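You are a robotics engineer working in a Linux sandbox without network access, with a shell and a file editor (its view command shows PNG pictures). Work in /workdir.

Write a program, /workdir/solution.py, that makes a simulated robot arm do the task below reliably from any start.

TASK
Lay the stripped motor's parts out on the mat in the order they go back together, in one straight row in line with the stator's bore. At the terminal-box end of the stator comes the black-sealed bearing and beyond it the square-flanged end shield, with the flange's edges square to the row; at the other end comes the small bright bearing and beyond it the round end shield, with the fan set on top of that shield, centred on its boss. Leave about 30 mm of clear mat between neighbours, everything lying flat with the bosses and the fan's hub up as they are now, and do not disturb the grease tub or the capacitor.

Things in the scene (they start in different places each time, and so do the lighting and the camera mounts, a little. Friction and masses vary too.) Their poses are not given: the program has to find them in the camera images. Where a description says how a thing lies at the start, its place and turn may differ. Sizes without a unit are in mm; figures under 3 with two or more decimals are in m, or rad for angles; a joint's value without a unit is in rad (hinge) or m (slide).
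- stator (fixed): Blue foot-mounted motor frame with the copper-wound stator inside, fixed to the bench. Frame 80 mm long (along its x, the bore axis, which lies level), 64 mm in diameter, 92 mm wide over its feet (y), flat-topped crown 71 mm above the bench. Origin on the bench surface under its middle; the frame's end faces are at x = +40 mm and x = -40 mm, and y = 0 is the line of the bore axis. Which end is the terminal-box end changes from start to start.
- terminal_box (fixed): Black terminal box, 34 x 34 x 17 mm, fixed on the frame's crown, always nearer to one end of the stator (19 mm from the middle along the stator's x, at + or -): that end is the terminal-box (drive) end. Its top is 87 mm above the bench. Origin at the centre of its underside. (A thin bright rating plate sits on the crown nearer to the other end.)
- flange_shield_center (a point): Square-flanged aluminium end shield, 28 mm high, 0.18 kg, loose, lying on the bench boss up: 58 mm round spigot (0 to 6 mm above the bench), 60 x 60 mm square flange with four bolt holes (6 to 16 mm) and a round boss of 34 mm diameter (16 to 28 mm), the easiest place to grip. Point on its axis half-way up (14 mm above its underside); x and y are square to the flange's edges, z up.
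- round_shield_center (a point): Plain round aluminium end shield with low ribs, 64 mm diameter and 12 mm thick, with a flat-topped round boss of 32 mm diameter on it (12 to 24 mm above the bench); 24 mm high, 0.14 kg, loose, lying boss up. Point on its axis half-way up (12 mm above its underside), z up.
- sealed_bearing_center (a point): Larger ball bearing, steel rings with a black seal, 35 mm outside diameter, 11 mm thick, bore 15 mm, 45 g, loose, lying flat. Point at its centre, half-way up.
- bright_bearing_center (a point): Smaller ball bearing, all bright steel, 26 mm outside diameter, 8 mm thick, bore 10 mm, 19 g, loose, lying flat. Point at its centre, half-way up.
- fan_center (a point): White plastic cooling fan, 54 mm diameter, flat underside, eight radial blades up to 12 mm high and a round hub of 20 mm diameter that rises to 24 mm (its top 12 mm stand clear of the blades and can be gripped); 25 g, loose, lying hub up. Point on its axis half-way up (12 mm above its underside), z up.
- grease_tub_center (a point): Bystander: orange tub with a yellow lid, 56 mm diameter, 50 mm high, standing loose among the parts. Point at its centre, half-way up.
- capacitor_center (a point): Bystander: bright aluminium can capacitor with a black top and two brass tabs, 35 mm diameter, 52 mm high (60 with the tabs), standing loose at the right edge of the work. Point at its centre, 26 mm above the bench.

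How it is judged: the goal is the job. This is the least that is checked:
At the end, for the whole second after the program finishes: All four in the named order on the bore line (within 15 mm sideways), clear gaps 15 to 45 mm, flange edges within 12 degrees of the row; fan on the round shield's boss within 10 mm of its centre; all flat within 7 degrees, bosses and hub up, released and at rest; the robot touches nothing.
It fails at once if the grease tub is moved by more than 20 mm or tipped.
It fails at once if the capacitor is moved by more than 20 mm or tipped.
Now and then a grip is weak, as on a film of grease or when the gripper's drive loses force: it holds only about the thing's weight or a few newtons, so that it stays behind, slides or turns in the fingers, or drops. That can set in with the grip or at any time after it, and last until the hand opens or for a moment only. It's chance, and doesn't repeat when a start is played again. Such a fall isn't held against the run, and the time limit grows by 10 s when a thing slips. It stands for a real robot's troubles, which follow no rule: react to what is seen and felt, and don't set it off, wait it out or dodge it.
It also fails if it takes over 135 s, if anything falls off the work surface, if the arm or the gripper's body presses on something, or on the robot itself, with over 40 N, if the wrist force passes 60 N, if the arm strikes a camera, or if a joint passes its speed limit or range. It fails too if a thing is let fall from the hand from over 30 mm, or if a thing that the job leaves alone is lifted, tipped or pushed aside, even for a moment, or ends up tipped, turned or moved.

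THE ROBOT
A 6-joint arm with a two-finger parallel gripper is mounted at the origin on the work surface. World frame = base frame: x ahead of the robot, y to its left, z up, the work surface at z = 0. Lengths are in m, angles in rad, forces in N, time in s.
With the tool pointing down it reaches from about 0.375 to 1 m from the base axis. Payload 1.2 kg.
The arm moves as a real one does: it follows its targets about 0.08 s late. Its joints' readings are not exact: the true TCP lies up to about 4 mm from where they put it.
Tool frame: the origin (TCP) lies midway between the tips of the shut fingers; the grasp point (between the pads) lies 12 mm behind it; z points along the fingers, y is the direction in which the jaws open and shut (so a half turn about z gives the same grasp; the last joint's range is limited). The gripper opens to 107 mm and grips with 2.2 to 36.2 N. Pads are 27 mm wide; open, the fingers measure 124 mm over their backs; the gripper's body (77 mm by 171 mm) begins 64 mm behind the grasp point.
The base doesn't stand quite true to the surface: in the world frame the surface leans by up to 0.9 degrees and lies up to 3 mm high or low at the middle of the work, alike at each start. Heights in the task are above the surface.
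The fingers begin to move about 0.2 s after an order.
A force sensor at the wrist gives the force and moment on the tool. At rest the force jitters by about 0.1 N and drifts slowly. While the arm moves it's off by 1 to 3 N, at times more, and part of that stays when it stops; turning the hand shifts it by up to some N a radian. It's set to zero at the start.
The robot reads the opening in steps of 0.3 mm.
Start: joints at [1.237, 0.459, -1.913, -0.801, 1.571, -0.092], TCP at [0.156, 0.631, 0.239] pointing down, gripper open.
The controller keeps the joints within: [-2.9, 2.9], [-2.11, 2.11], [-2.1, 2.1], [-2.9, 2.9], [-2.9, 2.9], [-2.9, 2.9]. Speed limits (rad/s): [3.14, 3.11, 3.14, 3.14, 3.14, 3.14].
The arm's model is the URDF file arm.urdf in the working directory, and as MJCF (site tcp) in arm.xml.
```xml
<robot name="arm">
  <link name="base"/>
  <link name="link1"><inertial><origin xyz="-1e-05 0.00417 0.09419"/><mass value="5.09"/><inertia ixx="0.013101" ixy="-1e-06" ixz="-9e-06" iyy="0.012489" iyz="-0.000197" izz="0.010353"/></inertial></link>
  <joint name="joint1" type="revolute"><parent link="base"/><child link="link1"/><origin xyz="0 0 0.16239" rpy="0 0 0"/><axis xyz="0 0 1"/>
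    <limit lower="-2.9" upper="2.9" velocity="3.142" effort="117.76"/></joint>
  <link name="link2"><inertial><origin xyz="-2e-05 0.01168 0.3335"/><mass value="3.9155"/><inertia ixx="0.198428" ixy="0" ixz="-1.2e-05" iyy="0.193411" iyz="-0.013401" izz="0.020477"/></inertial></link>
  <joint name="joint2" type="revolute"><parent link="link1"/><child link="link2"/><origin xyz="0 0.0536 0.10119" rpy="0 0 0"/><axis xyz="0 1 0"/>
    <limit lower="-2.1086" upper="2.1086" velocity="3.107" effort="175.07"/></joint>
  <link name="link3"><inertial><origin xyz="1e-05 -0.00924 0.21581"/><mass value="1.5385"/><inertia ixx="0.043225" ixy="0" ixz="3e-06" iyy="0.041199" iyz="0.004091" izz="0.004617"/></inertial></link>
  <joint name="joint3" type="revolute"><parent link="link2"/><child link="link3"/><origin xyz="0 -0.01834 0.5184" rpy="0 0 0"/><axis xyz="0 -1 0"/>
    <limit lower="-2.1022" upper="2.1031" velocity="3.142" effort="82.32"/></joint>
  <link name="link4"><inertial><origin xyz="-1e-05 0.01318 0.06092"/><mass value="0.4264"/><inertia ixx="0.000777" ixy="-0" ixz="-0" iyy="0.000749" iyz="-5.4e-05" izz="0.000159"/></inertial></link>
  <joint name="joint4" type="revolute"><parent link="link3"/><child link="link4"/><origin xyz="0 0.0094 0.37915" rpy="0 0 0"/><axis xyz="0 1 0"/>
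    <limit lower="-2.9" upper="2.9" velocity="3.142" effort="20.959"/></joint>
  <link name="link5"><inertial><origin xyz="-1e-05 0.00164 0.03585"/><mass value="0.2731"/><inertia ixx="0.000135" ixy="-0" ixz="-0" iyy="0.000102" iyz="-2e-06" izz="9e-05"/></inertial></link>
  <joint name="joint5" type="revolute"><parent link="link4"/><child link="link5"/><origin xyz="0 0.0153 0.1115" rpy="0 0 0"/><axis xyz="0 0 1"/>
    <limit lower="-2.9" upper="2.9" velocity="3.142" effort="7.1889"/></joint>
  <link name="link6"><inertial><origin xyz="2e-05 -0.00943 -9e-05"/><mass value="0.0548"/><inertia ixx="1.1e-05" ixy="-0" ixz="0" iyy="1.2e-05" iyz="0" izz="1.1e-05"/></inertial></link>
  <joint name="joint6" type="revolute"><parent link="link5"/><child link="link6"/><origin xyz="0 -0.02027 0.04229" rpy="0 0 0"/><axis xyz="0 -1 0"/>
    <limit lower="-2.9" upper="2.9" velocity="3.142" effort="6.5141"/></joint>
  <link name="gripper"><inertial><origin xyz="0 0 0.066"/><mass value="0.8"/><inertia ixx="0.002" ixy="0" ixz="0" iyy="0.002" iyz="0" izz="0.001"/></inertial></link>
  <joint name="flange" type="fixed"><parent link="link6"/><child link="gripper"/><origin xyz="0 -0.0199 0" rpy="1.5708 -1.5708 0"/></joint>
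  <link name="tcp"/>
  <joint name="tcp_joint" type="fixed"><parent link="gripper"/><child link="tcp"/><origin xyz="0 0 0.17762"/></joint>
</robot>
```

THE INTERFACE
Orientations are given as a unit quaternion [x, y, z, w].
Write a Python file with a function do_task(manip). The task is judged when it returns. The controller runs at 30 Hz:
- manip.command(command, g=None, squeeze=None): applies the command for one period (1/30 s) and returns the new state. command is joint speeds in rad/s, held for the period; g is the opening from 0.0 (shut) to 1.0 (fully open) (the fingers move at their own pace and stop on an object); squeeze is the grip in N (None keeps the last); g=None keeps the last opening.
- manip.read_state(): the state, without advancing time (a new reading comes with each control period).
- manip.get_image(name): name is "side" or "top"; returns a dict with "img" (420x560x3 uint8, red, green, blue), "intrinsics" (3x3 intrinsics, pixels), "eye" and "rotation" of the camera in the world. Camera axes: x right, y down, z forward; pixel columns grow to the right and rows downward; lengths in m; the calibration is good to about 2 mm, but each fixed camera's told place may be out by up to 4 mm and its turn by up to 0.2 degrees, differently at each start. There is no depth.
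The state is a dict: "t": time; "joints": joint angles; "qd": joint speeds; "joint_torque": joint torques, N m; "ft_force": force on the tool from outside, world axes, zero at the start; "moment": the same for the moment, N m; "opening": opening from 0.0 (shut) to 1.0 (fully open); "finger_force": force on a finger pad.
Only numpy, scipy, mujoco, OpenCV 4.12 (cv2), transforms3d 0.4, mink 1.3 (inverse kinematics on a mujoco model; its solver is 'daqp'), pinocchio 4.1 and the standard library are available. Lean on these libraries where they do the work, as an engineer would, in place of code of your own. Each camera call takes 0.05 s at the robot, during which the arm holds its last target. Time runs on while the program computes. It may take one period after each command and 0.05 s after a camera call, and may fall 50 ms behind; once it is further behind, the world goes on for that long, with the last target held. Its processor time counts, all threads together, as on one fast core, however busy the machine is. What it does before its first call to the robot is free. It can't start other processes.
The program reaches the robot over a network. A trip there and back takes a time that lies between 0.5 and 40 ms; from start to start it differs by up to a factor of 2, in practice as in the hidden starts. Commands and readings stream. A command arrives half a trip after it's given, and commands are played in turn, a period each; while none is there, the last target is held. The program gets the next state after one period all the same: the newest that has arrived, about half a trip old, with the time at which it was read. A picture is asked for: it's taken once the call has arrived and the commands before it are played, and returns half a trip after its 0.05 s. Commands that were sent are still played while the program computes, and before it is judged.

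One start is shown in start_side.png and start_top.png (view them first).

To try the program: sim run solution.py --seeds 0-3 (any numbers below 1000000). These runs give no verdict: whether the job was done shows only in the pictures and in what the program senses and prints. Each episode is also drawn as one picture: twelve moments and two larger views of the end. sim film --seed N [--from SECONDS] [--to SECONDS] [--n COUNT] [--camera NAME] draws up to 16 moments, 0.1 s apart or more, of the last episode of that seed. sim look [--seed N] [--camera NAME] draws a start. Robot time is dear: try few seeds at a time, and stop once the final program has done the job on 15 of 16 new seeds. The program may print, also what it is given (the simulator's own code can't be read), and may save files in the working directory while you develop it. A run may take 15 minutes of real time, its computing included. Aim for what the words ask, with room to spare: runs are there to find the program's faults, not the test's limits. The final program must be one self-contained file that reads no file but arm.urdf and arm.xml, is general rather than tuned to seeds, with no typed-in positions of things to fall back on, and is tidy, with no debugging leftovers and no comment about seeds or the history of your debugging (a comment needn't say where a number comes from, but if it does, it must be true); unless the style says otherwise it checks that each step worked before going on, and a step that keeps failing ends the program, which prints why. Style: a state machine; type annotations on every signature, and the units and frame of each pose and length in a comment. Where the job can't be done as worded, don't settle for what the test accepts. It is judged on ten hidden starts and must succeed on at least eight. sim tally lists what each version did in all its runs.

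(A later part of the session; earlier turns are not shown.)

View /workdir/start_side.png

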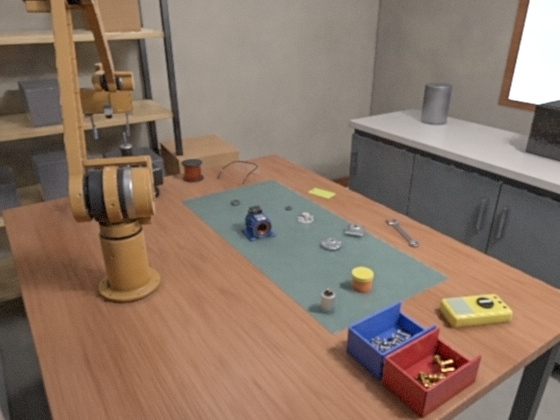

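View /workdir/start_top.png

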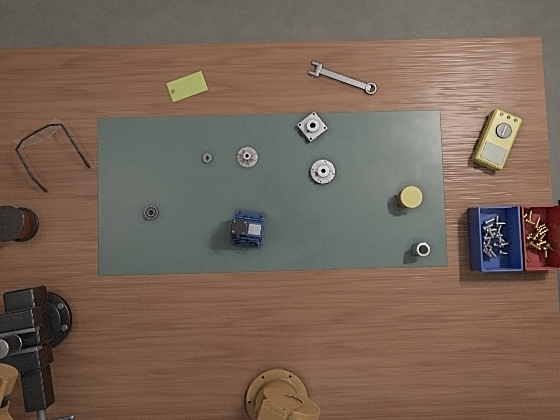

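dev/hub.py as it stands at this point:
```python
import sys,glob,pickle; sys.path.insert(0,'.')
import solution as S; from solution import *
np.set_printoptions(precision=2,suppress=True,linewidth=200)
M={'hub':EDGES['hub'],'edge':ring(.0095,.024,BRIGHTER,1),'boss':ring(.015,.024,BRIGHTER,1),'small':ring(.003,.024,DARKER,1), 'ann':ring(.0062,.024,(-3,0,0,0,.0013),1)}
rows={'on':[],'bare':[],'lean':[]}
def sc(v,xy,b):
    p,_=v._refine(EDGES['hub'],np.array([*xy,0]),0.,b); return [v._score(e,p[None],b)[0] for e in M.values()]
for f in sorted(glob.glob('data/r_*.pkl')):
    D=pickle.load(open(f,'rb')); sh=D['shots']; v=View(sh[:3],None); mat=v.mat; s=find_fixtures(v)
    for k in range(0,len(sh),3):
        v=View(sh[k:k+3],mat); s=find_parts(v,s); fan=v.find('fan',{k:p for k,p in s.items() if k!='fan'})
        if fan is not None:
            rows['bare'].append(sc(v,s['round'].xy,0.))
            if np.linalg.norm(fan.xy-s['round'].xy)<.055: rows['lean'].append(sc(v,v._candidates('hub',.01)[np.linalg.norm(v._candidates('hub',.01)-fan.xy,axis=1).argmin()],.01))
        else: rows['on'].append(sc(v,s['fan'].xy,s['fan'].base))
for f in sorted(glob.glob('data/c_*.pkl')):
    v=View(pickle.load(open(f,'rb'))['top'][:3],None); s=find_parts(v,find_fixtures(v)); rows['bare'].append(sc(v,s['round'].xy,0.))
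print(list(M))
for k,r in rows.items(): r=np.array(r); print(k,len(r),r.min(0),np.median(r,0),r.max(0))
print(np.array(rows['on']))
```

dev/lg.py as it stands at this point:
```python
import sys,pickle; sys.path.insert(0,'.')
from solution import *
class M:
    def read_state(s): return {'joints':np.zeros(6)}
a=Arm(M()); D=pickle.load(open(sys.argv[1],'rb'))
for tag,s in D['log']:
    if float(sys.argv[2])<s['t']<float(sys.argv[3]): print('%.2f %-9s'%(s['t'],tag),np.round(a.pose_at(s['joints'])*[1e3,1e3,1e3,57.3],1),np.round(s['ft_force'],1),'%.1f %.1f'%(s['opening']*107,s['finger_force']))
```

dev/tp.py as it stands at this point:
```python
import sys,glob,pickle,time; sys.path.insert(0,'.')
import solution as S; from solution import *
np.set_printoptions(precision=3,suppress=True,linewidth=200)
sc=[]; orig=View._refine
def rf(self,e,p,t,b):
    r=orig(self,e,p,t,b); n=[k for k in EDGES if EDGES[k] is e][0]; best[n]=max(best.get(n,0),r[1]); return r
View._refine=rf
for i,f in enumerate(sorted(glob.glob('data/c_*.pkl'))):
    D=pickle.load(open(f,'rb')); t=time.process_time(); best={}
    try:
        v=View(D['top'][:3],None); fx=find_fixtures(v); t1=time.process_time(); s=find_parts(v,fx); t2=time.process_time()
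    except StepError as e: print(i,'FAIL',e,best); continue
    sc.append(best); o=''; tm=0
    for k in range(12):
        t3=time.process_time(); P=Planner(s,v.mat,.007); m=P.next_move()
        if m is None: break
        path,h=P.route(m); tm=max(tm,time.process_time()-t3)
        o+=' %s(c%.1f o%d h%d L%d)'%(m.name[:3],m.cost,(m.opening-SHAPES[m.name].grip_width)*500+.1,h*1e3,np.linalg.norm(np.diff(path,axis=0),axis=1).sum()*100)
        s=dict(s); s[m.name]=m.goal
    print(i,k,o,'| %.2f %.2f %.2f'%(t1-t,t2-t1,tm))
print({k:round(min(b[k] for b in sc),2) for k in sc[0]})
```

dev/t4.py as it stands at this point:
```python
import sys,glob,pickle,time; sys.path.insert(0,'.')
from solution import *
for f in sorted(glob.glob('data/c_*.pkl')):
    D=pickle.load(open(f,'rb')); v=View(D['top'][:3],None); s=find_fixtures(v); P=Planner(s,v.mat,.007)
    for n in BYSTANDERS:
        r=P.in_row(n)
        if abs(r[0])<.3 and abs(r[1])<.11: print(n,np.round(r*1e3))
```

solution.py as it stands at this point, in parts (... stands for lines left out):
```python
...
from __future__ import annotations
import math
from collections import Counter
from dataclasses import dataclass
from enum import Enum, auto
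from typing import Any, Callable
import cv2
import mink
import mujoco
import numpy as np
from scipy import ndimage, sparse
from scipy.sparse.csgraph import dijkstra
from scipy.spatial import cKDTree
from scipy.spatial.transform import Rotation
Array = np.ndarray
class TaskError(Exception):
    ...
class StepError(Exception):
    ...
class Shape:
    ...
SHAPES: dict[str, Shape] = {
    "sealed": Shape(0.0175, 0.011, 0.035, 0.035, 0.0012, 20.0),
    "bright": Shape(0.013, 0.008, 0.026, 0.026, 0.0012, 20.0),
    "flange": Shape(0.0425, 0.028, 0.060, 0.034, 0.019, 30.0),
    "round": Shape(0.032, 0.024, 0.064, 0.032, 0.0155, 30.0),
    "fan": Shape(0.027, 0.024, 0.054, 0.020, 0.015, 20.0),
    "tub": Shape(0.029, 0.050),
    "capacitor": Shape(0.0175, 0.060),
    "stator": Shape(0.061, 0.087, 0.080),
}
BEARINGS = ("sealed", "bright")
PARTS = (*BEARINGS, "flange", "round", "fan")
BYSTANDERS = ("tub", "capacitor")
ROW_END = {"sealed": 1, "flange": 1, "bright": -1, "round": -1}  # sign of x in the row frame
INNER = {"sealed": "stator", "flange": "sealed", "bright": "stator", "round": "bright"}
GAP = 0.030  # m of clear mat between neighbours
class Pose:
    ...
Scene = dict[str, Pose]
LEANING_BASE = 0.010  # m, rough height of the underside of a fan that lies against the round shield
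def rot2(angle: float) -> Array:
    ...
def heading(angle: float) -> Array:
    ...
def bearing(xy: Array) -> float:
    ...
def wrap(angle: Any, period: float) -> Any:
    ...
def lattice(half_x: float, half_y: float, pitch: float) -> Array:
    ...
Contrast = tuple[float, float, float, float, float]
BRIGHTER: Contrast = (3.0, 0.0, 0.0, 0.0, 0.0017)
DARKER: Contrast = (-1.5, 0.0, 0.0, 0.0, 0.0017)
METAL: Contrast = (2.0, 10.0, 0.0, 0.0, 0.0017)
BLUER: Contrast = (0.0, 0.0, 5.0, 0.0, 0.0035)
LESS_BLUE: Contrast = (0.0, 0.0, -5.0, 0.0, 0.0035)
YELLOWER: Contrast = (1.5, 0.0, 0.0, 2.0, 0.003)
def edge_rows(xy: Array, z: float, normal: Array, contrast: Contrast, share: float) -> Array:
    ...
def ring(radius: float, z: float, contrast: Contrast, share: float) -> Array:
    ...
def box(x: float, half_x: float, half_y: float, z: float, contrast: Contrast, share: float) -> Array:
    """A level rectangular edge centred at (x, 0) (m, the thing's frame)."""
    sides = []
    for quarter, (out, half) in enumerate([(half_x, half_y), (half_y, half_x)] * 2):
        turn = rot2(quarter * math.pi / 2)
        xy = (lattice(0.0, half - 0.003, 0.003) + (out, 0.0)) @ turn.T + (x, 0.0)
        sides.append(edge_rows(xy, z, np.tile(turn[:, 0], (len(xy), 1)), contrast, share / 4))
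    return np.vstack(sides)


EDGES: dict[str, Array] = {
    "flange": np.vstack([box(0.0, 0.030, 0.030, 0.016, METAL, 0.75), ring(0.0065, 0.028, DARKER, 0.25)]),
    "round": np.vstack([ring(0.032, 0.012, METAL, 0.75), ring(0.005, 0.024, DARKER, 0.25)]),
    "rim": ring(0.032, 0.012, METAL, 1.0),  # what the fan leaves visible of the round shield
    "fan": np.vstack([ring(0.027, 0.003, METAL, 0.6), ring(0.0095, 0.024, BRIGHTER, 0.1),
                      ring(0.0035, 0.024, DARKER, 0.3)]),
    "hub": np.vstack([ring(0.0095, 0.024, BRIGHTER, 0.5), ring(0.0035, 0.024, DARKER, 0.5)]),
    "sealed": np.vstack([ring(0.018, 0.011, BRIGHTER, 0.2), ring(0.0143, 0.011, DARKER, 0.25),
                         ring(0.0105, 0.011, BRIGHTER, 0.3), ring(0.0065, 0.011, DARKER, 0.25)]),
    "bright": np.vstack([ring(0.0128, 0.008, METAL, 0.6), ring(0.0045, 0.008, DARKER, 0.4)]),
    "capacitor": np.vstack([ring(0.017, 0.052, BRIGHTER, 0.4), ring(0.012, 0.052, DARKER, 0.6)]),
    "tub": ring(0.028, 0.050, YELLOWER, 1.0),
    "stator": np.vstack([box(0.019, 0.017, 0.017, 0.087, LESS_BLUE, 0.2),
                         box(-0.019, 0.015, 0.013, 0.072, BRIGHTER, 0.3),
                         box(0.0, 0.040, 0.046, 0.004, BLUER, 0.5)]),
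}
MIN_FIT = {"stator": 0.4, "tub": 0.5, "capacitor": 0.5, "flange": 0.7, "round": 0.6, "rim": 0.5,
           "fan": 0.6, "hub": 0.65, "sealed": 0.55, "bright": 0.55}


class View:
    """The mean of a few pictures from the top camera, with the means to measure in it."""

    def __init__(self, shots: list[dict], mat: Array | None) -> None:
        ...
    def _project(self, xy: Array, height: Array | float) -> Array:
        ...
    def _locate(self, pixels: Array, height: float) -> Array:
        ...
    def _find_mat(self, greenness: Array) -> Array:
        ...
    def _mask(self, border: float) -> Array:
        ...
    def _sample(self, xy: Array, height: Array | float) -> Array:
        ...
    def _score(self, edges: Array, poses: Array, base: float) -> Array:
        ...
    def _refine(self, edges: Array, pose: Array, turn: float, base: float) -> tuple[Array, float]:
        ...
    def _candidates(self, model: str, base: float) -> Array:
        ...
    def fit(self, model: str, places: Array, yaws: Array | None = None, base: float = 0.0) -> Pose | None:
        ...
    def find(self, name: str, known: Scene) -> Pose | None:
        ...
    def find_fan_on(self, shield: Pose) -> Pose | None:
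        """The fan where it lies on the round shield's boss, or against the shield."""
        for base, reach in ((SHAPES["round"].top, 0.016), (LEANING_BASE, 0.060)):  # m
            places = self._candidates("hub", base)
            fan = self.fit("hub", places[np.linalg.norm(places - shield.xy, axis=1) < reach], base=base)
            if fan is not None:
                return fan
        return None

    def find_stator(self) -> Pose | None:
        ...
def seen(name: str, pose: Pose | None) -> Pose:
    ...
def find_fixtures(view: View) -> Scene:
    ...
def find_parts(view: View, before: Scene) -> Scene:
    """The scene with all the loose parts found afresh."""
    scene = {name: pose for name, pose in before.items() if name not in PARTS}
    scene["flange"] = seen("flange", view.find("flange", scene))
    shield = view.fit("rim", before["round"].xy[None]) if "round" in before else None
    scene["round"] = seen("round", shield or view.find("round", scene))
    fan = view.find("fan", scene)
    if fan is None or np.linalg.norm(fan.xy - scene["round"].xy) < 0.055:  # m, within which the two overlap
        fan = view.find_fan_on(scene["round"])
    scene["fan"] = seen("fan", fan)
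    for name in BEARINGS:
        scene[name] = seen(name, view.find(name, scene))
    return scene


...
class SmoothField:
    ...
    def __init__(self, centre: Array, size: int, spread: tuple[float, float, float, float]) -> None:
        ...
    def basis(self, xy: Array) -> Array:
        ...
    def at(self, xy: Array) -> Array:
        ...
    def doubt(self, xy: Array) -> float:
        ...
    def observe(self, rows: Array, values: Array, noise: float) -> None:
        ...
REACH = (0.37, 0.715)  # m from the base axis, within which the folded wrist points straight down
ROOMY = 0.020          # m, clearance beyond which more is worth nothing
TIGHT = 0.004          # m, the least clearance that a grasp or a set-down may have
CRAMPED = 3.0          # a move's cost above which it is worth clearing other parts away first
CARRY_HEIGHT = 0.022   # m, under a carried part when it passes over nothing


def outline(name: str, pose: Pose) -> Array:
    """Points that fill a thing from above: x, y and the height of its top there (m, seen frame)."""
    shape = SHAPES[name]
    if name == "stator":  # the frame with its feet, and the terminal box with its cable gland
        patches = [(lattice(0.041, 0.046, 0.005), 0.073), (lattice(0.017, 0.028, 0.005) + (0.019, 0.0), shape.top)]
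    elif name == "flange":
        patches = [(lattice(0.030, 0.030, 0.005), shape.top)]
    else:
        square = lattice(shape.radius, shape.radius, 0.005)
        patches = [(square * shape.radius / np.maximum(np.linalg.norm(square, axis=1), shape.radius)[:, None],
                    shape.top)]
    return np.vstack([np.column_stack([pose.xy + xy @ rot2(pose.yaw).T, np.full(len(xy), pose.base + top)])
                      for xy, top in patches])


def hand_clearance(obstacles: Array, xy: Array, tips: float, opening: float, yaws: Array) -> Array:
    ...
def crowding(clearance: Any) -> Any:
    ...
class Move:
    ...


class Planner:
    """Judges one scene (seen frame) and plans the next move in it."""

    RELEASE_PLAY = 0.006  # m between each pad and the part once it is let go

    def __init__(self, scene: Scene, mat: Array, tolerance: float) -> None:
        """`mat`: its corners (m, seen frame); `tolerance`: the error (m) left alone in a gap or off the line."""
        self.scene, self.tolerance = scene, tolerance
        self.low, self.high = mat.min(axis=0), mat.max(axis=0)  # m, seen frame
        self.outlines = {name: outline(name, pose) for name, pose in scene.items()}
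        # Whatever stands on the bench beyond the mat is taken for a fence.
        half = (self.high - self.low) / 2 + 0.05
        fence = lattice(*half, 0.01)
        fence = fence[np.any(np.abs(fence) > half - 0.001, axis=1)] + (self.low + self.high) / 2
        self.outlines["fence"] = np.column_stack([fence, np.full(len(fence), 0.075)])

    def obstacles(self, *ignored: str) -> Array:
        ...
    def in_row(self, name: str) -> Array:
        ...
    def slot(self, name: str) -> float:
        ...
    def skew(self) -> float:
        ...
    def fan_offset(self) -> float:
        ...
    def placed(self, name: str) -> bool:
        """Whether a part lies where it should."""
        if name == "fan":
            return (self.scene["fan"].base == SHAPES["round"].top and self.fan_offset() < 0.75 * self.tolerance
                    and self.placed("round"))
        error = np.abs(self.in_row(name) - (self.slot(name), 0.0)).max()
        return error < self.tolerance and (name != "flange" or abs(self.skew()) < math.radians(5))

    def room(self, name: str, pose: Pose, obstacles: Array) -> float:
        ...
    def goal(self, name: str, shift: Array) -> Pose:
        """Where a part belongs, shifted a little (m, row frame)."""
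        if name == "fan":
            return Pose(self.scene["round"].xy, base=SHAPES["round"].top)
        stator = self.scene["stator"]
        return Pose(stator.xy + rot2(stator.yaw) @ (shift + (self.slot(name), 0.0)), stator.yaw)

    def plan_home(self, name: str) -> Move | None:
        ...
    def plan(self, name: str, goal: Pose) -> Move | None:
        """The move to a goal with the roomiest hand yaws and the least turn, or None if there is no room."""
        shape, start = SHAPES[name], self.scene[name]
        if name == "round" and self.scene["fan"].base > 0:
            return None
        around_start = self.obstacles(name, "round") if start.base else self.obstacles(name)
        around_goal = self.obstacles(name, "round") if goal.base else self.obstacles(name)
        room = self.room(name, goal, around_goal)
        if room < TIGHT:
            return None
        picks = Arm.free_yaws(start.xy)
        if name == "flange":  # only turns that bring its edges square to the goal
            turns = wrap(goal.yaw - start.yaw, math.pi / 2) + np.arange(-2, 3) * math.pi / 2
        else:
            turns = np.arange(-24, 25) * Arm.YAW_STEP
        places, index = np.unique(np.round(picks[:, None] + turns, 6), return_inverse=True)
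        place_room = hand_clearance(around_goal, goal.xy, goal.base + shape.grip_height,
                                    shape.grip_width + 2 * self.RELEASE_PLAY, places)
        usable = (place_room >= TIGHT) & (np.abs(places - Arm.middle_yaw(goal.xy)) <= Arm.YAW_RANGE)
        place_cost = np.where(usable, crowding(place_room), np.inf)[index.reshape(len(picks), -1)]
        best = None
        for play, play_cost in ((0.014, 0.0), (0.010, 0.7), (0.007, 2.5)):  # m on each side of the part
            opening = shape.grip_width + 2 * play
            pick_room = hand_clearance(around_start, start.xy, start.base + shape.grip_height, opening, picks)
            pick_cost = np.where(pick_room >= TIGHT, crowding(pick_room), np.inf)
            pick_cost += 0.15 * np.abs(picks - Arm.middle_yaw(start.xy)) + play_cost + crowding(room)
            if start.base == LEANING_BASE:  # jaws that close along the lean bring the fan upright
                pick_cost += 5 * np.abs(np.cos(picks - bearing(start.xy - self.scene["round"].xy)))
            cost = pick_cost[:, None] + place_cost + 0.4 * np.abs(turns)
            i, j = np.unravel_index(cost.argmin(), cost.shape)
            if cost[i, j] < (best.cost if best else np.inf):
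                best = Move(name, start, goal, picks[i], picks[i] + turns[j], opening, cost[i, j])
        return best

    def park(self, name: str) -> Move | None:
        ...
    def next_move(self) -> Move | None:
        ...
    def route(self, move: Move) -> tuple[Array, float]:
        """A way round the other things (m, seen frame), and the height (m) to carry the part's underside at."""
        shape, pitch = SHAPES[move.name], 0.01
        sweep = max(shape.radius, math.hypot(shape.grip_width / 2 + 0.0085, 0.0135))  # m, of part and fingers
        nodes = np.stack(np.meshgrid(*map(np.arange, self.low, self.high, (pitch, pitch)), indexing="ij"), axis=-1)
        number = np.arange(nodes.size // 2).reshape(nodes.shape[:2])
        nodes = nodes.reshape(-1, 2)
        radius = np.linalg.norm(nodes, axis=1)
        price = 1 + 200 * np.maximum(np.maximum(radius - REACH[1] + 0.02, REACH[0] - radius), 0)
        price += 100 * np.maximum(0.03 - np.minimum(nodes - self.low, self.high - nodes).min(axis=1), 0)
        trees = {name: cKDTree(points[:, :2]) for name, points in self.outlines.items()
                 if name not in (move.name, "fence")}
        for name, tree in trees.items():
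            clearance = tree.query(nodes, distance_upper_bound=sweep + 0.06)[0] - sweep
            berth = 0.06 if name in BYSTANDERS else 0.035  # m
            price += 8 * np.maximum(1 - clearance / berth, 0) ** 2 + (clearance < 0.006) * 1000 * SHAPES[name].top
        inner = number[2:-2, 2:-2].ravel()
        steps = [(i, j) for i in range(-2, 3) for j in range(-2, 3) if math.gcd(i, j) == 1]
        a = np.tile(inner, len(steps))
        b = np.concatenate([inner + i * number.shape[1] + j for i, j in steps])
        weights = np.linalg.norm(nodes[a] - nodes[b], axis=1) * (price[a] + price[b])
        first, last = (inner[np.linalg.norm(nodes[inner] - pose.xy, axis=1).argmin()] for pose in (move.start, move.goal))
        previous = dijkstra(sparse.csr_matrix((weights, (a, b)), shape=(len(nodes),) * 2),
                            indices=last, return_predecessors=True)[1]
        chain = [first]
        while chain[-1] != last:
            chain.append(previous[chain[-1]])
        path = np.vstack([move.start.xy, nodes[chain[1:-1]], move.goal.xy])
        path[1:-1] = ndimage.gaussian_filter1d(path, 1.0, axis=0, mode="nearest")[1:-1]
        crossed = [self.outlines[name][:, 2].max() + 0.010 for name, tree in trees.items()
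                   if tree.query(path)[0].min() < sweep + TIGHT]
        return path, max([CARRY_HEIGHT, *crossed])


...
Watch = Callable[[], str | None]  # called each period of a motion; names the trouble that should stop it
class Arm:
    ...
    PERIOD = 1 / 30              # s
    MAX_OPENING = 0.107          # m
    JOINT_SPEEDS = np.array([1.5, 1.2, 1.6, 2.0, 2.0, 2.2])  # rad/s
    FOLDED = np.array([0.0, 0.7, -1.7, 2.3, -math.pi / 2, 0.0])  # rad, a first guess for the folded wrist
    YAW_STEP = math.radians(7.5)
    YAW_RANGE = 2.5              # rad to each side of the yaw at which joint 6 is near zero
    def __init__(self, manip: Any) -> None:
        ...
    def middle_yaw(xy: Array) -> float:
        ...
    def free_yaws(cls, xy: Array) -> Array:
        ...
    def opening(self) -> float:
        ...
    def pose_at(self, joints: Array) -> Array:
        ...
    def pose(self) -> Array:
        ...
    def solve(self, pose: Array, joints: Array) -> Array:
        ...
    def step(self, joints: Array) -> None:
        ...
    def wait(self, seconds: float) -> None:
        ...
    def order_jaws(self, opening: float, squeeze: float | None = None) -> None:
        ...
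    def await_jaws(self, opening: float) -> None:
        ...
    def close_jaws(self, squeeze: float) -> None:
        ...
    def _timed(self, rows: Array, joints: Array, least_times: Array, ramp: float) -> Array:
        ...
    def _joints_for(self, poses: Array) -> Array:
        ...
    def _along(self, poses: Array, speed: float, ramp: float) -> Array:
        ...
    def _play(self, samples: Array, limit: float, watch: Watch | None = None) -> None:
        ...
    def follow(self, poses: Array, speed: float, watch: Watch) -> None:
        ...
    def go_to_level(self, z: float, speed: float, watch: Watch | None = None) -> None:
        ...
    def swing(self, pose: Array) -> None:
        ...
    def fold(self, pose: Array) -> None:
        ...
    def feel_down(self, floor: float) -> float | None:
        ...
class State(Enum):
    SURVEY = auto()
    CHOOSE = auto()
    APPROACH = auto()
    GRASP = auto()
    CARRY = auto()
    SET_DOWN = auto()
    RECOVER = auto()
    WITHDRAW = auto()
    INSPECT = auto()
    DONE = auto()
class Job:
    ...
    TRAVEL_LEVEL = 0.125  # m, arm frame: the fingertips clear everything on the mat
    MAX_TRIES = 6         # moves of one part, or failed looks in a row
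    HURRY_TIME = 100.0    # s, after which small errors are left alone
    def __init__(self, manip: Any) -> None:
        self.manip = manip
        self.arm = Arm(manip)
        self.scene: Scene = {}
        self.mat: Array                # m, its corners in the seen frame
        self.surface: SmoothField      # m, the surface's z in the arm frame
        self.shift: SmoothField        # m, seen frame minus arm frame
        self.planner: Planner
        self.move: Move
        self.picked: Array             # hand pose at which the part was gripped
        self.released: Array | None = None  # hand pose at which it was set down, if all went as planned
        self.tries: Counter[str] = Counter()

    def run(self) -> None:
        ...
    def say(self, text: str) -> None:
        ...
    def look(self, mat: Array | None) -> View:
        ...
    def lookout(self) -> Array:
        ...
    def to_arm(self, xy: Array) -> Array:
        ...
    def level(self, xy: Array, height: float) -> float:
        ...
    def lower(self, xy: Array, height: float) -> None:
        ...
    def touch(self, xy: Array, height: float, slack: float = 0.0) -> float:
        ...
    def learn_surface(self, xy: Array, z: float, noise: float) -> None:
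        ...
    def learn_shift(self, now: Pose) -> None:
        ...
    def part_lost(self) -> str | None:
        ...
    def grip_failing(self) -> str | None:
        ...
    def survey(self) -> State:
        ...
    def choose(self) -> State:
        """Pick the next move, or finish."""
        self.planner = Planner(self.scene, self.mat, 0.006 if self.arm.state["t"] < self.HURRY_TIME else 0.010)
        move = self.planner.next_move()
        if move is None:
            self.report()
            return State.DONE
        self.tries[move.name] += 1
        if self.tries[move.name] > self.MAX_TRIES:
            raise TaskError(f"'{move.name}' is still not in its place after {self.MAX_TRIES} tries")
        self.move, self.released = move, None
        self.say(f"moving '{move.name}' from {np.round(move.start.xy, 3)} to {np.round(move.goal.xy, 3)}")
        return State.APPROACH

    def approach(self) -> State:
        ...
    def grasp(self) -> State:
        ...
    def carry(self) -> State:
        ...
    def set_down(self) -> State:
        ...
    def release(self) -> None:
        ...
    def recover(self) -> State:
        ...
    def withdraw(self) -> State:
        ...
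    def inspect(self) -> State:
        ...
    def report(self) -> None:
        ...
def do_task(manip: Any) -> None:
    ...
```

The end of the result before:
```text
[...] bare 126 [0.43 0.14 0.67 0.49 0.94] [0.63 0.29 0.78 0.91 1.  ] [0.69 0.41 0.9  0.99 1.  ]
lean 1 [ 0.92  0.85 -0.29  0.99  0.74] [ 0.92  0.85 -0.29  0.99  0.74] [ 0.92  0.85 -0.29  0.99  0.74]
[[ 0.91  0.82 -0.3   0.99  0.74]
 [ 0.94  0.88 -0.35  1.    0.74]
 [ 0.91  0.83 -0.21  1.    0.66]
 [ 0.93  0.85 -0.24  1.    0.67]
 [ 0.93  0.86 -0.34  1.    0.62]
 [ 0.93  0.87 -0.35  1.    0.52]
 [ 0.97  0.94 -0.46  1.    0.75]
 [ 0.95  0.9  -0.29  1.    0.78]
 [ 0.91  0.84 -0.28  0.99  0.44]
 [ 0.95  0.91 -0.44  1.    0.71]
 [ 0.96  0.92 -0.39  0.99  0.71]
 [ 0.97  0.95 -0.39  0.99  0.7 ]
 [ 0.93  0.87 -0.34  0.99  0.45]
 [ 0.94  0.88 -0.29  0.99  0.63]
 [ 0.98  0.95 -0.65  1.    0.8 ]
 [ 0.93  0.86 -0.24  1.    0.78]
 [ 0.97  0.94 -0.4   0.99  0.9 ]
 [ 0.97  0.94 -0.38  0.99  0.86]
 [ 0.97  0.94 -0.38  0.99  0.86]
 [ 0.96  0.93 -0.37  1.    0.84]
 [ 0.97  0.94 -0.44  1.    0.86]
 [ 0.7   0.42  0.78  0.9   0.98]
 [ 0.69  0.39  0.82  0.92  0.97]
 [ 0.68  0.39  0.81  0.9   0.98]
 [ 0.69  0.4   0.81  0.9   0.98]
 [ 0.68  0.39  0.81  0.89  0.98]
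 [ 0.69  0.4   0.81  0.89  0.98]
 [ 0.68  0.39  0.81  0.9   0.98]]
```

```bash
cd /workdir; python - <<'E'
s=open('solution.py').read()
a='''    "hub": np.vstack([ring(0.0095, 0.024, BRIGHTER, 0.5), ring(0.0035, 0.024, DARKER, 0.5)]),
'''
assert a in s
s=s.replace(a,'''    "hub": np.vstack([ring(0.0095, 0.024, BRIGHTER, 0.55), ring(0.0035, 0.024, DARKER, 0.25),
                      ring(0.015, 0.024, BRIGHTER, -0.2)]),  # an edge there speaks for the bare boss instead
''').replace('"hub": 0.65','"hub": 0.52')
open('solution.py','w').write(s)
E
python dev/hub.py | head -4; python dev/lg.py data/r_4414898404.pkl 63.6 64.6
sed -i 's/_offs=\[.*/_offs=[(-.02,.022),(.012,-.036),(-.011,0.)]/' dev/lean_tail.py; cat solution.py dev/lean_tail.py dev/hook.py > dev/lean.py; sim run dev/lean.py --seeds 9 | grep -v "mm off" | tail -n +12
```

```text
['hub', 'edge', 'boss', 'small', 'ann']
on 28 [ 0.75  0.82 -0.65  0.98  0.44] [ 0.84  0.92 -0.4   1.    0.74] [ 0.9   0.95 -0.24  1.    0.92]
bare 126 [0.11 0.14 0.65 0.44 0.96] [0.25 0.3  0.78 0.91 1.  ] [0.31 0.41 0.9  0.99 1.  ]
lean 1 [ 0.78  0.84 -0.37  0.99  0.65] [ 0.78  0.84 -0.37  0.99  0.65] [ 0.78  0.84 -0.37  0.99  0.65]
63.62 grasp     [ 555.7 -283.4   21.1  174.9] [-1.6  2.1 -0.1] 48.0 0.0
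63.66 grasp     [ 555.7 -283.4   21.1  174.9] [-1.9  2.5 -0.1] 45.5 0.0
63.69 grasp     [ 555.7 -283.4   21.1  174.9] [-1.8  2.3  0.1] 41.0 0.0
63.73 grasp     [ 555.7 -283.4   21.1  174.9] [-1.7  2.2 -0.1] 35.0 0.0
63.76 grasp     [ 555.7 -283.4   21.1  174.9] [-1.7  2.2 -0.1] 28.5 0.0
63.79 grasp     [ 555.7 -283.4   21.1  174.9] [-1.8  2.3  0.1] 21.8 0.0
63.83 grasp     [ 555.7 -283.4   21.1  174.9] [-1.8  2.2  0.1] 19.2 20.0
63.86 grasp     [ 555.7 -283.4   21.1  174.9] [-1.9  2.1  0.3] 19.2 20.0
63.89 grasp     [ 555.7 -283.4   21.1  174.9] [-1.8  2.1  0.1] 19.2 20.0
63.92 grasp     [ 555.7 -283.4   21.1  174.9] [-1.8  2.3  0.3] 19.2 20.0
63.96 grasp     [ 555.7 -283.4   21.1  174.9] [-1.5  2.2 -0.4] 19.2 20.0
63.99 carry     [ 555.7 -283.4   21.1  174.9] [-1.6  2.3 -0.2] 19.2 15.0
64.03 carry     [ 555.7 -283.4   21.1  174.9] [-1.6  2.3 -0.3] 19.8 4.7
64.06 carry     [ 555.8 -283.4   21.2  174.9] [-1.8  2.2 -0.5] 19.8 2.5
64.09 carry     [ 555.8 -283.5   21.5  174.9] [-1.6  2.3 -0.2] 19.8 2.2
64.12 carry     [ 555.9 -283.5   22.1  174.9] [-1.9  2.2 -0.7] 19.8 2.1
64.16 carry     [ 555.9 -283.5   23.2  174.9] [-1.7  2.2 -1.1] 19.8 2.1
64.19 carry     [ 555.9 -283.5   25.1  174.9] [-1.5  2.4 -0.3] 19.8 2.1
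64.22 carry     [ 555.9 -283.5   27.7  174.9] [-2.2  2.  -0.7] 19.5 2.1
64.26 carry     [ 555.9 -283.5   30.8  174.9] [-1.9  2.1 -1. ] 14.4 0.0
64.29 carry     [ 555.9 -283.6   34.3  174.9] [-2.3  2.7 -0.6] 7.1 0.0
64.33 carry     [ 556.  -283.6   37.9  174.9] [-2.2  3.   0.4] 3.7 0.0
64.36 carry     [ 556.2 -283.7   41.3  174.9] [-1.5  2.8  0.2] 1.7 0.0
64.39 carry     [ 556.4 -283.8   44.1  174.9] [-1.6  2.2 -0.2] 0.8 0.0
64.42 carry     [ 556.6 -283.9   46.2  174.9] [-1.7  1.7  0.8] 0.6 0.0
64.46 recover   [ 556.6 -284.    47.5  174.9] [-1.7  1.7  0.1] 0.6 0.0
64.49 recover   [ 556.6 -284.    48.   174.9] [-1.8  1.9  0.3] 0.6 0.0
64.53 recover   [ 556.5 -283.9   48.   174.9] [-1.5  2.2 -0.7] 0.6 0.0
64.56 recover   [ 556.4 -283.8   47.9  174.9] [-1.5  2.4  0.1] 0.6 0.0
64.59 recover   [ 556.3 -283.8   47.6  174.9] [-1.2  2.3 -0.2] 0.6 0.0
      43.1 s  moving 'fan' from [0.623 0.119] to [ 0.497 -0.28 ]
             err [0.7 0.8] base 0.024 shift [ 3.7 -0.4] w 19.2 f 20.0 | z 5.9 exp 6.4+-0.5 |
      52.8 s  done: flange -0.8 degrees to the row, fan 0.7 mm from the boss's centre
       >>> misplacing by [-0.02   0.022]
      58.4 s  CARRY failed: 'fan' slipped from the fingers
             err [ 20.2 -22.4] base 0.024 shift [ 3.7 -0.4] w 19.2 f 20.0
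      60.2 s  done: flange -0.5 degrees to the row, fan 0.4 mm from the boss's centre
       >>> misplacing by [ 0.012 -0.036]
             err [ 1.7 -8.6] base 0.01 shift [ 3.5 -0.6] w 19.2 f 20.0
      68.3 s  moving 'fan' from [ 0.511 -0.324] to [ 0.497 -0.281]
      73.7 s  GRASP failed: no sound grip on 'fan' (12 mm, 17 N)
             err [ 14.9 -48.9] base 0.01 shift [ 3.5 -0.6] 
      75.6 s  moving 'fan' from [ 0.512 -0.329] to [ 0.496 -0.278]
             err [-1.   0.9] base 0.024 shift [ 3.7 -0.4] w 19.2 f 19.5
      84.6 s  done: flange -0.5 degrees to the row, fan 2.0 mm from the boss's centre
       >>> misplacing by [-0.011  0.   ]
             err [0.3 0.8] base 0.024 shift [ 3.7 -0.4] w 19.2 f 20.0
      92.6 s  moving 'fan' from [ 0.485 -0.275] to [ 0.494 -0.276]
             err [-0. -1.] base 0.024 shift [ 3.7 -0.4] w 19.2 f 20.0
     101.4 s  moving 'fan' from [ 0.494 -0.277] to [ 0.387 -0.269]
             err [-0.5 -0. ] base 0.0 shift [ 3.8 -0.1] w 19.2 f 20.0
     112.2 s  moving 'round' from [ 0.495 -0.275] to [ 0.498 -0.281]
             err [-0.3 -0.4] base 0.0 shift [ 3.6 -0.6] w 31.1 f 30.0 | z 5.9 exp 6.4+-0.4 |
     120.0 s  moving 'fan' from [ 0.386 -0.269] to [ 0.497 -0.281]
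             err [ 0. -1.] base 0.024 shift [ 3.5 -0.7] w 19.2 f 20.0 | z 5.8 exp 6.3+-0.4 |
     127.6 s  done: flange -0.5 degrees to the row, fan 1.5 mm from the boss's centre
    /workdir/data/r_4553021316.pkl [ 4.7  2.3 -5.7  0.9]
seed 9 drawn, picture: /workdir/pics/film_60_9.png
1 run
```

```bash
cd /workdir; python - <<'E'
s=open('solution.py').read()
def rep(a,b):
    global s
    assert s.count(a)==1,a
    s=s.replace(a,b)
rep('''  # jaws that close along the lean bring the fan upright
                pick_cost += 5 * np.abs(np.cos(''','''  # jaws that close across the lean keep clear of the raised blades
                pick_cost += 5 * np.abs(np.sin(''')
rep('''        return path, max([CARRY_HEIGHT, *crossed])''','''        droop = 0.012 if move.start.base == LEANING_BASE else 0.0  # m, of the low edge of a fan held aslant
        return path, max([CARRY_HEIGHT, *crossed]) + droop''')
rep('''    def __init__(self, scene: Scene, mat: Array, tolerance: float) -> None:
        """`mat`: its corners (m, seen frame); `tolerance`: the error (m) left alone in a gap or off the line."""
        self.scene, self.tolerance = scene, tolerance
''','''    def __init__(self, scene: Scene, mat: Array, accepted: set[str]) -> None:
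        """`mat` holds its corners (m, seen frame); the `accepted` parts are allowed a slightly larger error."""
        self.scene, self.accepted = scene, accepted
''')
rep('''        if name == "fan":
            return (self.scene["fan"].base == SHAPES["round"].top and self.fan_offset() < 0.75 * self.tolerance
                    and self.placed("round"))
        error = np.abs(self.in_row(name) - (self.slot(name), 0.0)).max()
        return error < self.tolerance and (name != "flange" or abs(self.skew()) < math.radians(5))
''','''        leeway = 1.5 if name in self.accepted else 1.0
        if name == "fan":
            return (self.scene["fan"].base == SHAPES["round"].top and self.fan_offset() < leeway * FAN_TOLERANCE
                    and self.placed("round"))
        if name == "flange" and abs(self.skew()) > leeway * SKEW_TOLERANCE:
            return False
        return np.abs(self.in_row(name) - (self.slot(name), 0.0)).max() < leeway * ROW_TOLERANCE
''')
rep('''nothing


def outline(''','''nothing
ROW_TOLERANCE = 0.006  # m, in a gap or off the bore line, beyond which a part is moved again
FAN_TOLERANCE = 0.004  # m, between the axes of the fan and the boss
SKEW_TOLERANCE = math.radians(5)


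def outline(''')
rep('''        self.planner = Planner(self.scene, self.mat, 0.006 if self.arm.state["t"] < self.HURRY_TIME else 0.010)
        move = self.planner.next_move()
''','''        hurry = self.arm.state["t"] > self.HURRY_TIME
        self.planner = Planner(self.scene, self.mat, set(PARTS) if hurry else self.accepted)
        self.accepted = set(filter(self.planner.placed, PARTS))
        move = self.planner.next_move()
''')
rep('''        self.tries: Counter[str] = Counter()
''','''        self.accepted: set[str] = set()     # the parts that lay in their places at the last look
        self.tries: Counter[str] = Counter()
''')
open('solution.py','w').write(s)
E
sed -i 's/Planner(s,v.mat,.007)/Planner(s,v.mat,set())/' dev/tp.py
sed -i 's/_offs=\[.*/_offs=[(-.02,.022),(.012,-.036),(.04,.02),(0,.024),(-.03,-.008)]/' dev/lean_tail.py; cat >> dev/lean_tail.py <<'E'
_pl=Planner.placed
Planner.placed=lambda s,n: _pl(s,n) if n=='fan' else True
Job.report=lambda s: s.say('ok fan %.1f round %s'%(s.planner.fan_offset()*1e3,np.round(s.scene['round'].xy,4)))
E
cat solution.py dev/lean_tail.py dev/hook.py > dev/lean.py; sim run dev/lean.py --seeds 4
```

```text
seed 4: ran (138.37 s, 0.35 s of it while the program computed)
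  peaks (forces smoothed over 0.04 s; joint_speed as a share of its limit): {'wrist_N': 12.49, 'joint_speed': 0.69}
  printed:
       2.5 s  moving 'fan' from [ 0.567 -0.314] to [0.623 0.177]
       9.4 s  CARRY failed: the grip on 'fan' went weak
             err [-127.4 -361.4] base 0.0 shift [0. 0.] | z 6.9 exp 0.0+-5.5 | w 19.2 f 20.0
      14.6 s  moving 'fan' from [ 0.495 -0.185] to [0.623 0.177]
             err [ 1.4 -5.6] base 0.024 shift [-0.4 -4.6] | z 5.8 exp 5.4+-1.5 | w 19.2 f 20.0 | z 3.6 exp 2.6+-3.5 |
      27.2 s  moving 'fan' from [0.624 0.171] to [0.623 0.177]
             err [-0.   1.2] base 0.024 shift [-0.3 -4.7] w 19.2 f 20.0
      36.5 s  ok fan 1.2 round [0.6223 0.1767]
       >>> misplacing by [-0.02   0.022]
             err [-22.5  24.1] base 0.0 shift [-0.2 -4.8] w 19.2 f 20.0
      44.8 s  moving 'fan' from [0.58  0.223] to [0.623 0.177]
             err [-1.2 -1. ] base 0.024 shift [-2.7 -4.1] w 19.2 f 20.0 | z 3.0 exp 3.5+-1.0 |
      52.5 s  ok fan 1.3 round [0.6221 0.1767]
       >>> misplacing by [ 0.012 -0.036]
             err [ 4.  -9.5] base 0.01 shift [-2.9 -3.9] w 19.2 f 20.0
      61.0 s  moving 'fan' from [0.638 0.131] to [0.622 0.177]
             err [ 2.2 13.4] base 0.024 shift [-2.6 -4.1] w 18.9 f 20.0
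      70.7 s  moving 'fan' from [0.624 0.19 ] to [0.622 0.177]
             err [0.2 0.2] base 0.024 shift [-2.6 -4.1] w 19.2 f 20.0
      79.9 s  ok fan 0.9 round [0.6216 0.1768]
       >>> misplacing by [0.04 0.02]
             err [10.5  4.8] base 0.0 shift [-2.4 -4.2] w 19.2 f 20.0
      88.4 s  moving 'fan' from [0.672 0.202] to [0.622 0.177]
      92.1 s  GRASP failed: no sound grip on 'fan' (35 mm, 25 N)
             err [53.3 18.6] base 0.0 shift [-2.4 -4.2] 
      94.2 s  moving 'fan' from [0.675 0.196] to [0.617 0.178]
             err [ 0.8 -0.2] base 0.024 shift [-2.3 -4.3] w 19.2 f 20.0 | z 2.7 exp 3.3+-0.7 |
     102.0 s  ok fan 0.8 round [0.6169 0.1778]
       >>> misplacing by [0.    0.024]
             err [-6.9 41.4] base 0.0 shift [-2.  -4.6] w 19.2 f 20.0
     110.4 s  moving 'fan' from [0.61  0.243] to [0.617 0.178]
             err [-0.   0.4] base 0.024 shift [-2.3 -4.3] w 19.2 f 20.0 | z 2.4 exp 3.1+-0.6 |
     118.2 s  ok fan 1.0 round [0.6169 0.1773]
       >>> misplacing by [-0.03  -0.008]
             err [-21.6  -6. ] base 0.01 shift [-2.5 -4.2] w 19.2 f 20.0
     126.5 s  moving 'fan' from [0.565 0.163] to [0.617 0.178]
             err [2.6 1.4] base 0.024 shift [-2.3 -4.3] w 18.9 f 20.0
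     136.8 s  ok fan 1.8 round [0.6181 0.1783]
    /workdir/data/r_4642604664.pkl [ 4.3  0.5 -8.   1. ]
seed 4 drawn, picture: /workdir/pics/film_61_4.png
1 run
```

```bash
cd /workdir; sed -i 's/< 0.055:  # m, within which the two overlap/< 0.061:  # m, within which the two may overlap/; s/(LEANING_BASE, 0.060))/(LEANING_BASE, 0.070))/' solution.py
mkdir -p looks; time (for s in $(seq 1000 1159); do p=$(sim look --seed $s --camera top | awk '{print $2}'); mv $p looks/$s.png; done)
cat > dev/tl.py <<'E'
import sys,glob,pickle,time; sys.path.insert(0,'.')
from solution import *
ref=pickle.load(open(sorted(glob.glob('data/c_*.pkl'))[0],'rb'))['top'][0]
sc=[]; orig=View._refine
def rf(self,e,p,t,b):
    r=orig(self,e,p,t,b); n=[k for k in EDGES if EDGES[k] is e][0]; best[n]=max(best.get(n,0),r[1]); return r
View._refine=rf
for f in sorted(glob.glob('looks/*.png')):
    d=dict(ref,img=cv2.imread(f)[...,::-1]); best={}
    try:
        v=View([d],None); sz=np.sort(np.linalg.norm(np.diff(v.mat,axis=0),axis=1)[:2])
        if abs(sz-(.42,.92)).max()>.03: print(f,'MAT',sz)
        # the picture comes without calibration: centre the mat where it usually is
        a=bearing(v.mat[1]-v.mat[0]); d['rotation']=(Rotation.from_euler('z',-wrap(a,math.pi/2))*Rotation.from_quat(d['rotation'])).as_quat()
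        v=View([d],None); d['eye']=d['eye']+np.append((.54,0)-v.mat.mean(0),0); v=View([d],None)
        s=find_parts(v,find_fixtures(v)); sc.append(best); o=''; flag=abs(wrap(s['stator'].yaw-math.pi/2,math.pi))>.3
        for k in range(12):
            P=Planner(s,v.mat,set()); m=P.next_move()
            if m is None: break
            path,h=P.route(m); o+=' %s(c%.1f h%d)'%(m.name[:3],m.cost,h*1e3); flag|=m.cost>2.5 or h>.035
            s=dict(s); s[m.name]=m.goal
        if flag or k>6: print(f,k,o)
    except (StepError,TaskError) as e: print(f,'FAIL',e,{k:round(x,2) for k,x in best.items()})
print(len(sc),{k:np.round(sorted(b[k] for b in sc)[:3],2) for k in sc[0]})
E
python dev/tl.py
```

```text
looks/1001.png FAIL there is no room to move any of ['sealed'] {'stator': 0.56, 'tub': 0.8, 'capacitor': 0.86, 'flange': 0.94, 'round': 0.97, 'fan': 0.79, 'sealed': 0.89, 'bright': 0.9}
looks/1015.png FAIL there is no room to move any of ['round', 'fan'] {'stator': 0.69, 'tub': 0.82, 'capacitor': 0.95, 'flange': 0.96, 'round': 0.97, 'fan': 0.93, 'sealed': 0.91, 'bright': 0.92}
looks/1034.png FAIL there is no room to move any of ['round', 'fan'] {'stator': 0.69, 'tub': 0.79, 'capacitor': 0.94, 'flange': 0.92, 'round': 0.98, 'fan': 0.91, 'sealed': 0.91, 'bright': 0.86}
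looks/1040.png FAIL there is no room to move any of ['flange'] {'stator': 0.62, 'tub': 0.76, 'capacitor': 0.92, 'flange': 0.98, 'round': 0.97, 'fan': 0.87, 'sealed': 0.89, 'bright': 0.9}
looks/1050.png FAIL there is no room to move any of ['flange'] {'stator': 0.7, 'tub': 0.8, 'capacitor': 0.97, 'flange': 0.97, 'round': 0.97, 'fan': 0.89, 'sealed': 0.92, 'bright': 0.86}
looks/1073.png FAIL there is no room to move any of ['round', 'fan'] {'stator': 0.7, 'tub': 0.85, 'capacitor': 0.95, 'flange': 0.95, 'round': 0.97, 'fan': 0.89, 'sealed': 0.88, 'bright': 0.92}
looks/1077.png 5  bri(c0.2 h22) rou(c0.0 h22) fan(c0.0 h34) sea(c0.3 h22) fla(c2.5 h69)
looks/1079.png 5  sea(c0.4 h22) fla(c0.3 h22) bri(c1.0 h22) rou(c4.7 h22) fan(c2.1 h34)
looks/1084.png FAIL there is no room to move any of ['flange'] {'stator': 0.65, 'tub': 0.82, 'capacitor': 0.9, 'flange': 0.92, 'round': 0.97, 'fan': 0.92, 'sealed': 0.96, 'bright': 0.93}
looks/1097.png FAIL there is no room to move any of ['flange'] {'stator': 0.66, 'tub': 0.73, 'capacitor': 0.95, 'flange': 0.97, 'round': 0.9, 'fan': 0.86, 'sealed': 0.92, 'bright': 0.94}
looks/1105.png FAIL 'capacitor' is not to be seen standing or lying as it should {'stator': 0.74, 'tub': 0.78, 'capacitor': 0.36}
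looks/1109.png 5  sea(c0.9 h38) bri(c0.2 h22) fla(c0.0 h22) rou(c0.0 h22) fan(c0.0 h34)
looks/1116.png 6  sea(c0.2 h22) fla(c0.1 h22) fan(c0.0 h22) rou(c0.0 h22) bri(c5.8 h60) fan(c0.0 h34)
looks/1127.png 5  rou(c1.4 h22) bri(c2.6 h22) sea(c0.2 h22) fla(c0.4 h34) fan(c0.0 h34)
looks/1131.png 5  rou(c0.2 h22) fla(c0.2 h22) bri(c0.2 h22) fan(c0.0 h34) sea(c5.2 h22)
looks/1144.png FAIL there is no room to move any of ['round', 'fan'] {'stator': 0.71, 'tub': 0.84, 'capacitor': 0.97, 'flange': 0.97, 'round': 0.97, 'fan': 0.87, 'sealed': 0.94, 'bright': 0.96}
159 {'stator': array([0.44, 0.53, 0.56]), 'tub': array([0.71, 0.72, 0.73]), 'capacitor': array([0.82, 0.85, 0.86]), 'flange': array([0.9 , 0.9 , 0.91]), 'round': array([0.84, 0.9 , 0.9 ]), 'fan': array([0.7 , 0.78, 0.79]), 'sealed': array([0.77, 0.79, 0.8 ]), 'bright': array([0.69, 0.76, 0.78])}

real	3m9.387s
user	0m4.402s
sys	0m1.219s
```

```bash
cd /workdir; cat > dev/common.py <<'E'
import sys,glob,pickle,time; sys.path.insert(0,'.')
from solution import *
ref=pickle.load(open(sorted(glob.glob('data/c_*.pkl'))[0],'rb'))['top'][0]
def view(n):
    d=dict(ref,img=cv2.imread(f'looks/{n}.png')[...,::-1]); v=View([d],None)
    a=bearing(v.mat[1]-v.mat[0]); d['rotation']=(Rotation.from_euler('z',-wrap(a,math.pi/2))*Rotation.from_quat(d['rotation'])).as_quat()
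    v=View([d],None); d['eye']=d['eye']+np.append((.54,0)-v.mat.mean(0),0); return View([d],None)
E
cat > dev/t5.py <<'E'
exec(open('dev/common.py').read())
N=[1001,1015,1034,1040,1050,1073,1084,1097,1144,1105,1077,1116]
for n in range(1000,1160):
    try: v=view(n); s=find_fixtures(v)
    except StepError: continue
    P=Planner(s,v.mat,set())
    for b in BYSTANDERS:
        r=P.in_row(b)
        if abs(r[0])<.25 and abs(r[1])<.08: print(n,b,np.round(r*1e3),'*' if n in N else '')
ims=[cv2.resize(cv2.imread(f'looks/{s}.png')[95:305,70:490],None,fx=1.5,fy=1.5) for s in N]
cv2.imwrite('pics/sheet.png',np.vstack([np.hstack(ims[i:i+3]) for i in range(0,12,3)]))
E
python dev/t5.py
```

View /workdir/pics/sheet.png

```text
1001 tub [103. -12.] *
1011 tub [237.  -2.] 
1015 tub [-169.   31.] *
1016 tub [234. -71.] 
1024 capacitor [219. -50.] 
1034 tub [-175.    7.] *
1038 capacitor [-238.   74.] 
1040 tub [163.  40.] *
1043 capacitor [-235.   54.] 
1050 tub [222. -30.] *
1051 capacitor [-220.  -32.] 
1059 capacitor [-214.   54.] 
1073 tub [-193.  -29.] *
1076 capacitor [230. -64.] 
1077 capacitor [162. -54.] *
1079 tub [-128.   54.] 
1084 tub [205.  31.] *
1084 capacitor [208. -70.] *
1097 tub [166. -24.] *
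1102 capacitor [232. -74.] 
1116 tub [-105.  -51.] *
1130 tub [-245.   70.] 
1131 tub [94. 65.] 
1144 tub [-158.  -38.] *
1148 capacitor [241. -78.] 
1153 tub [-218.  -28.]
```

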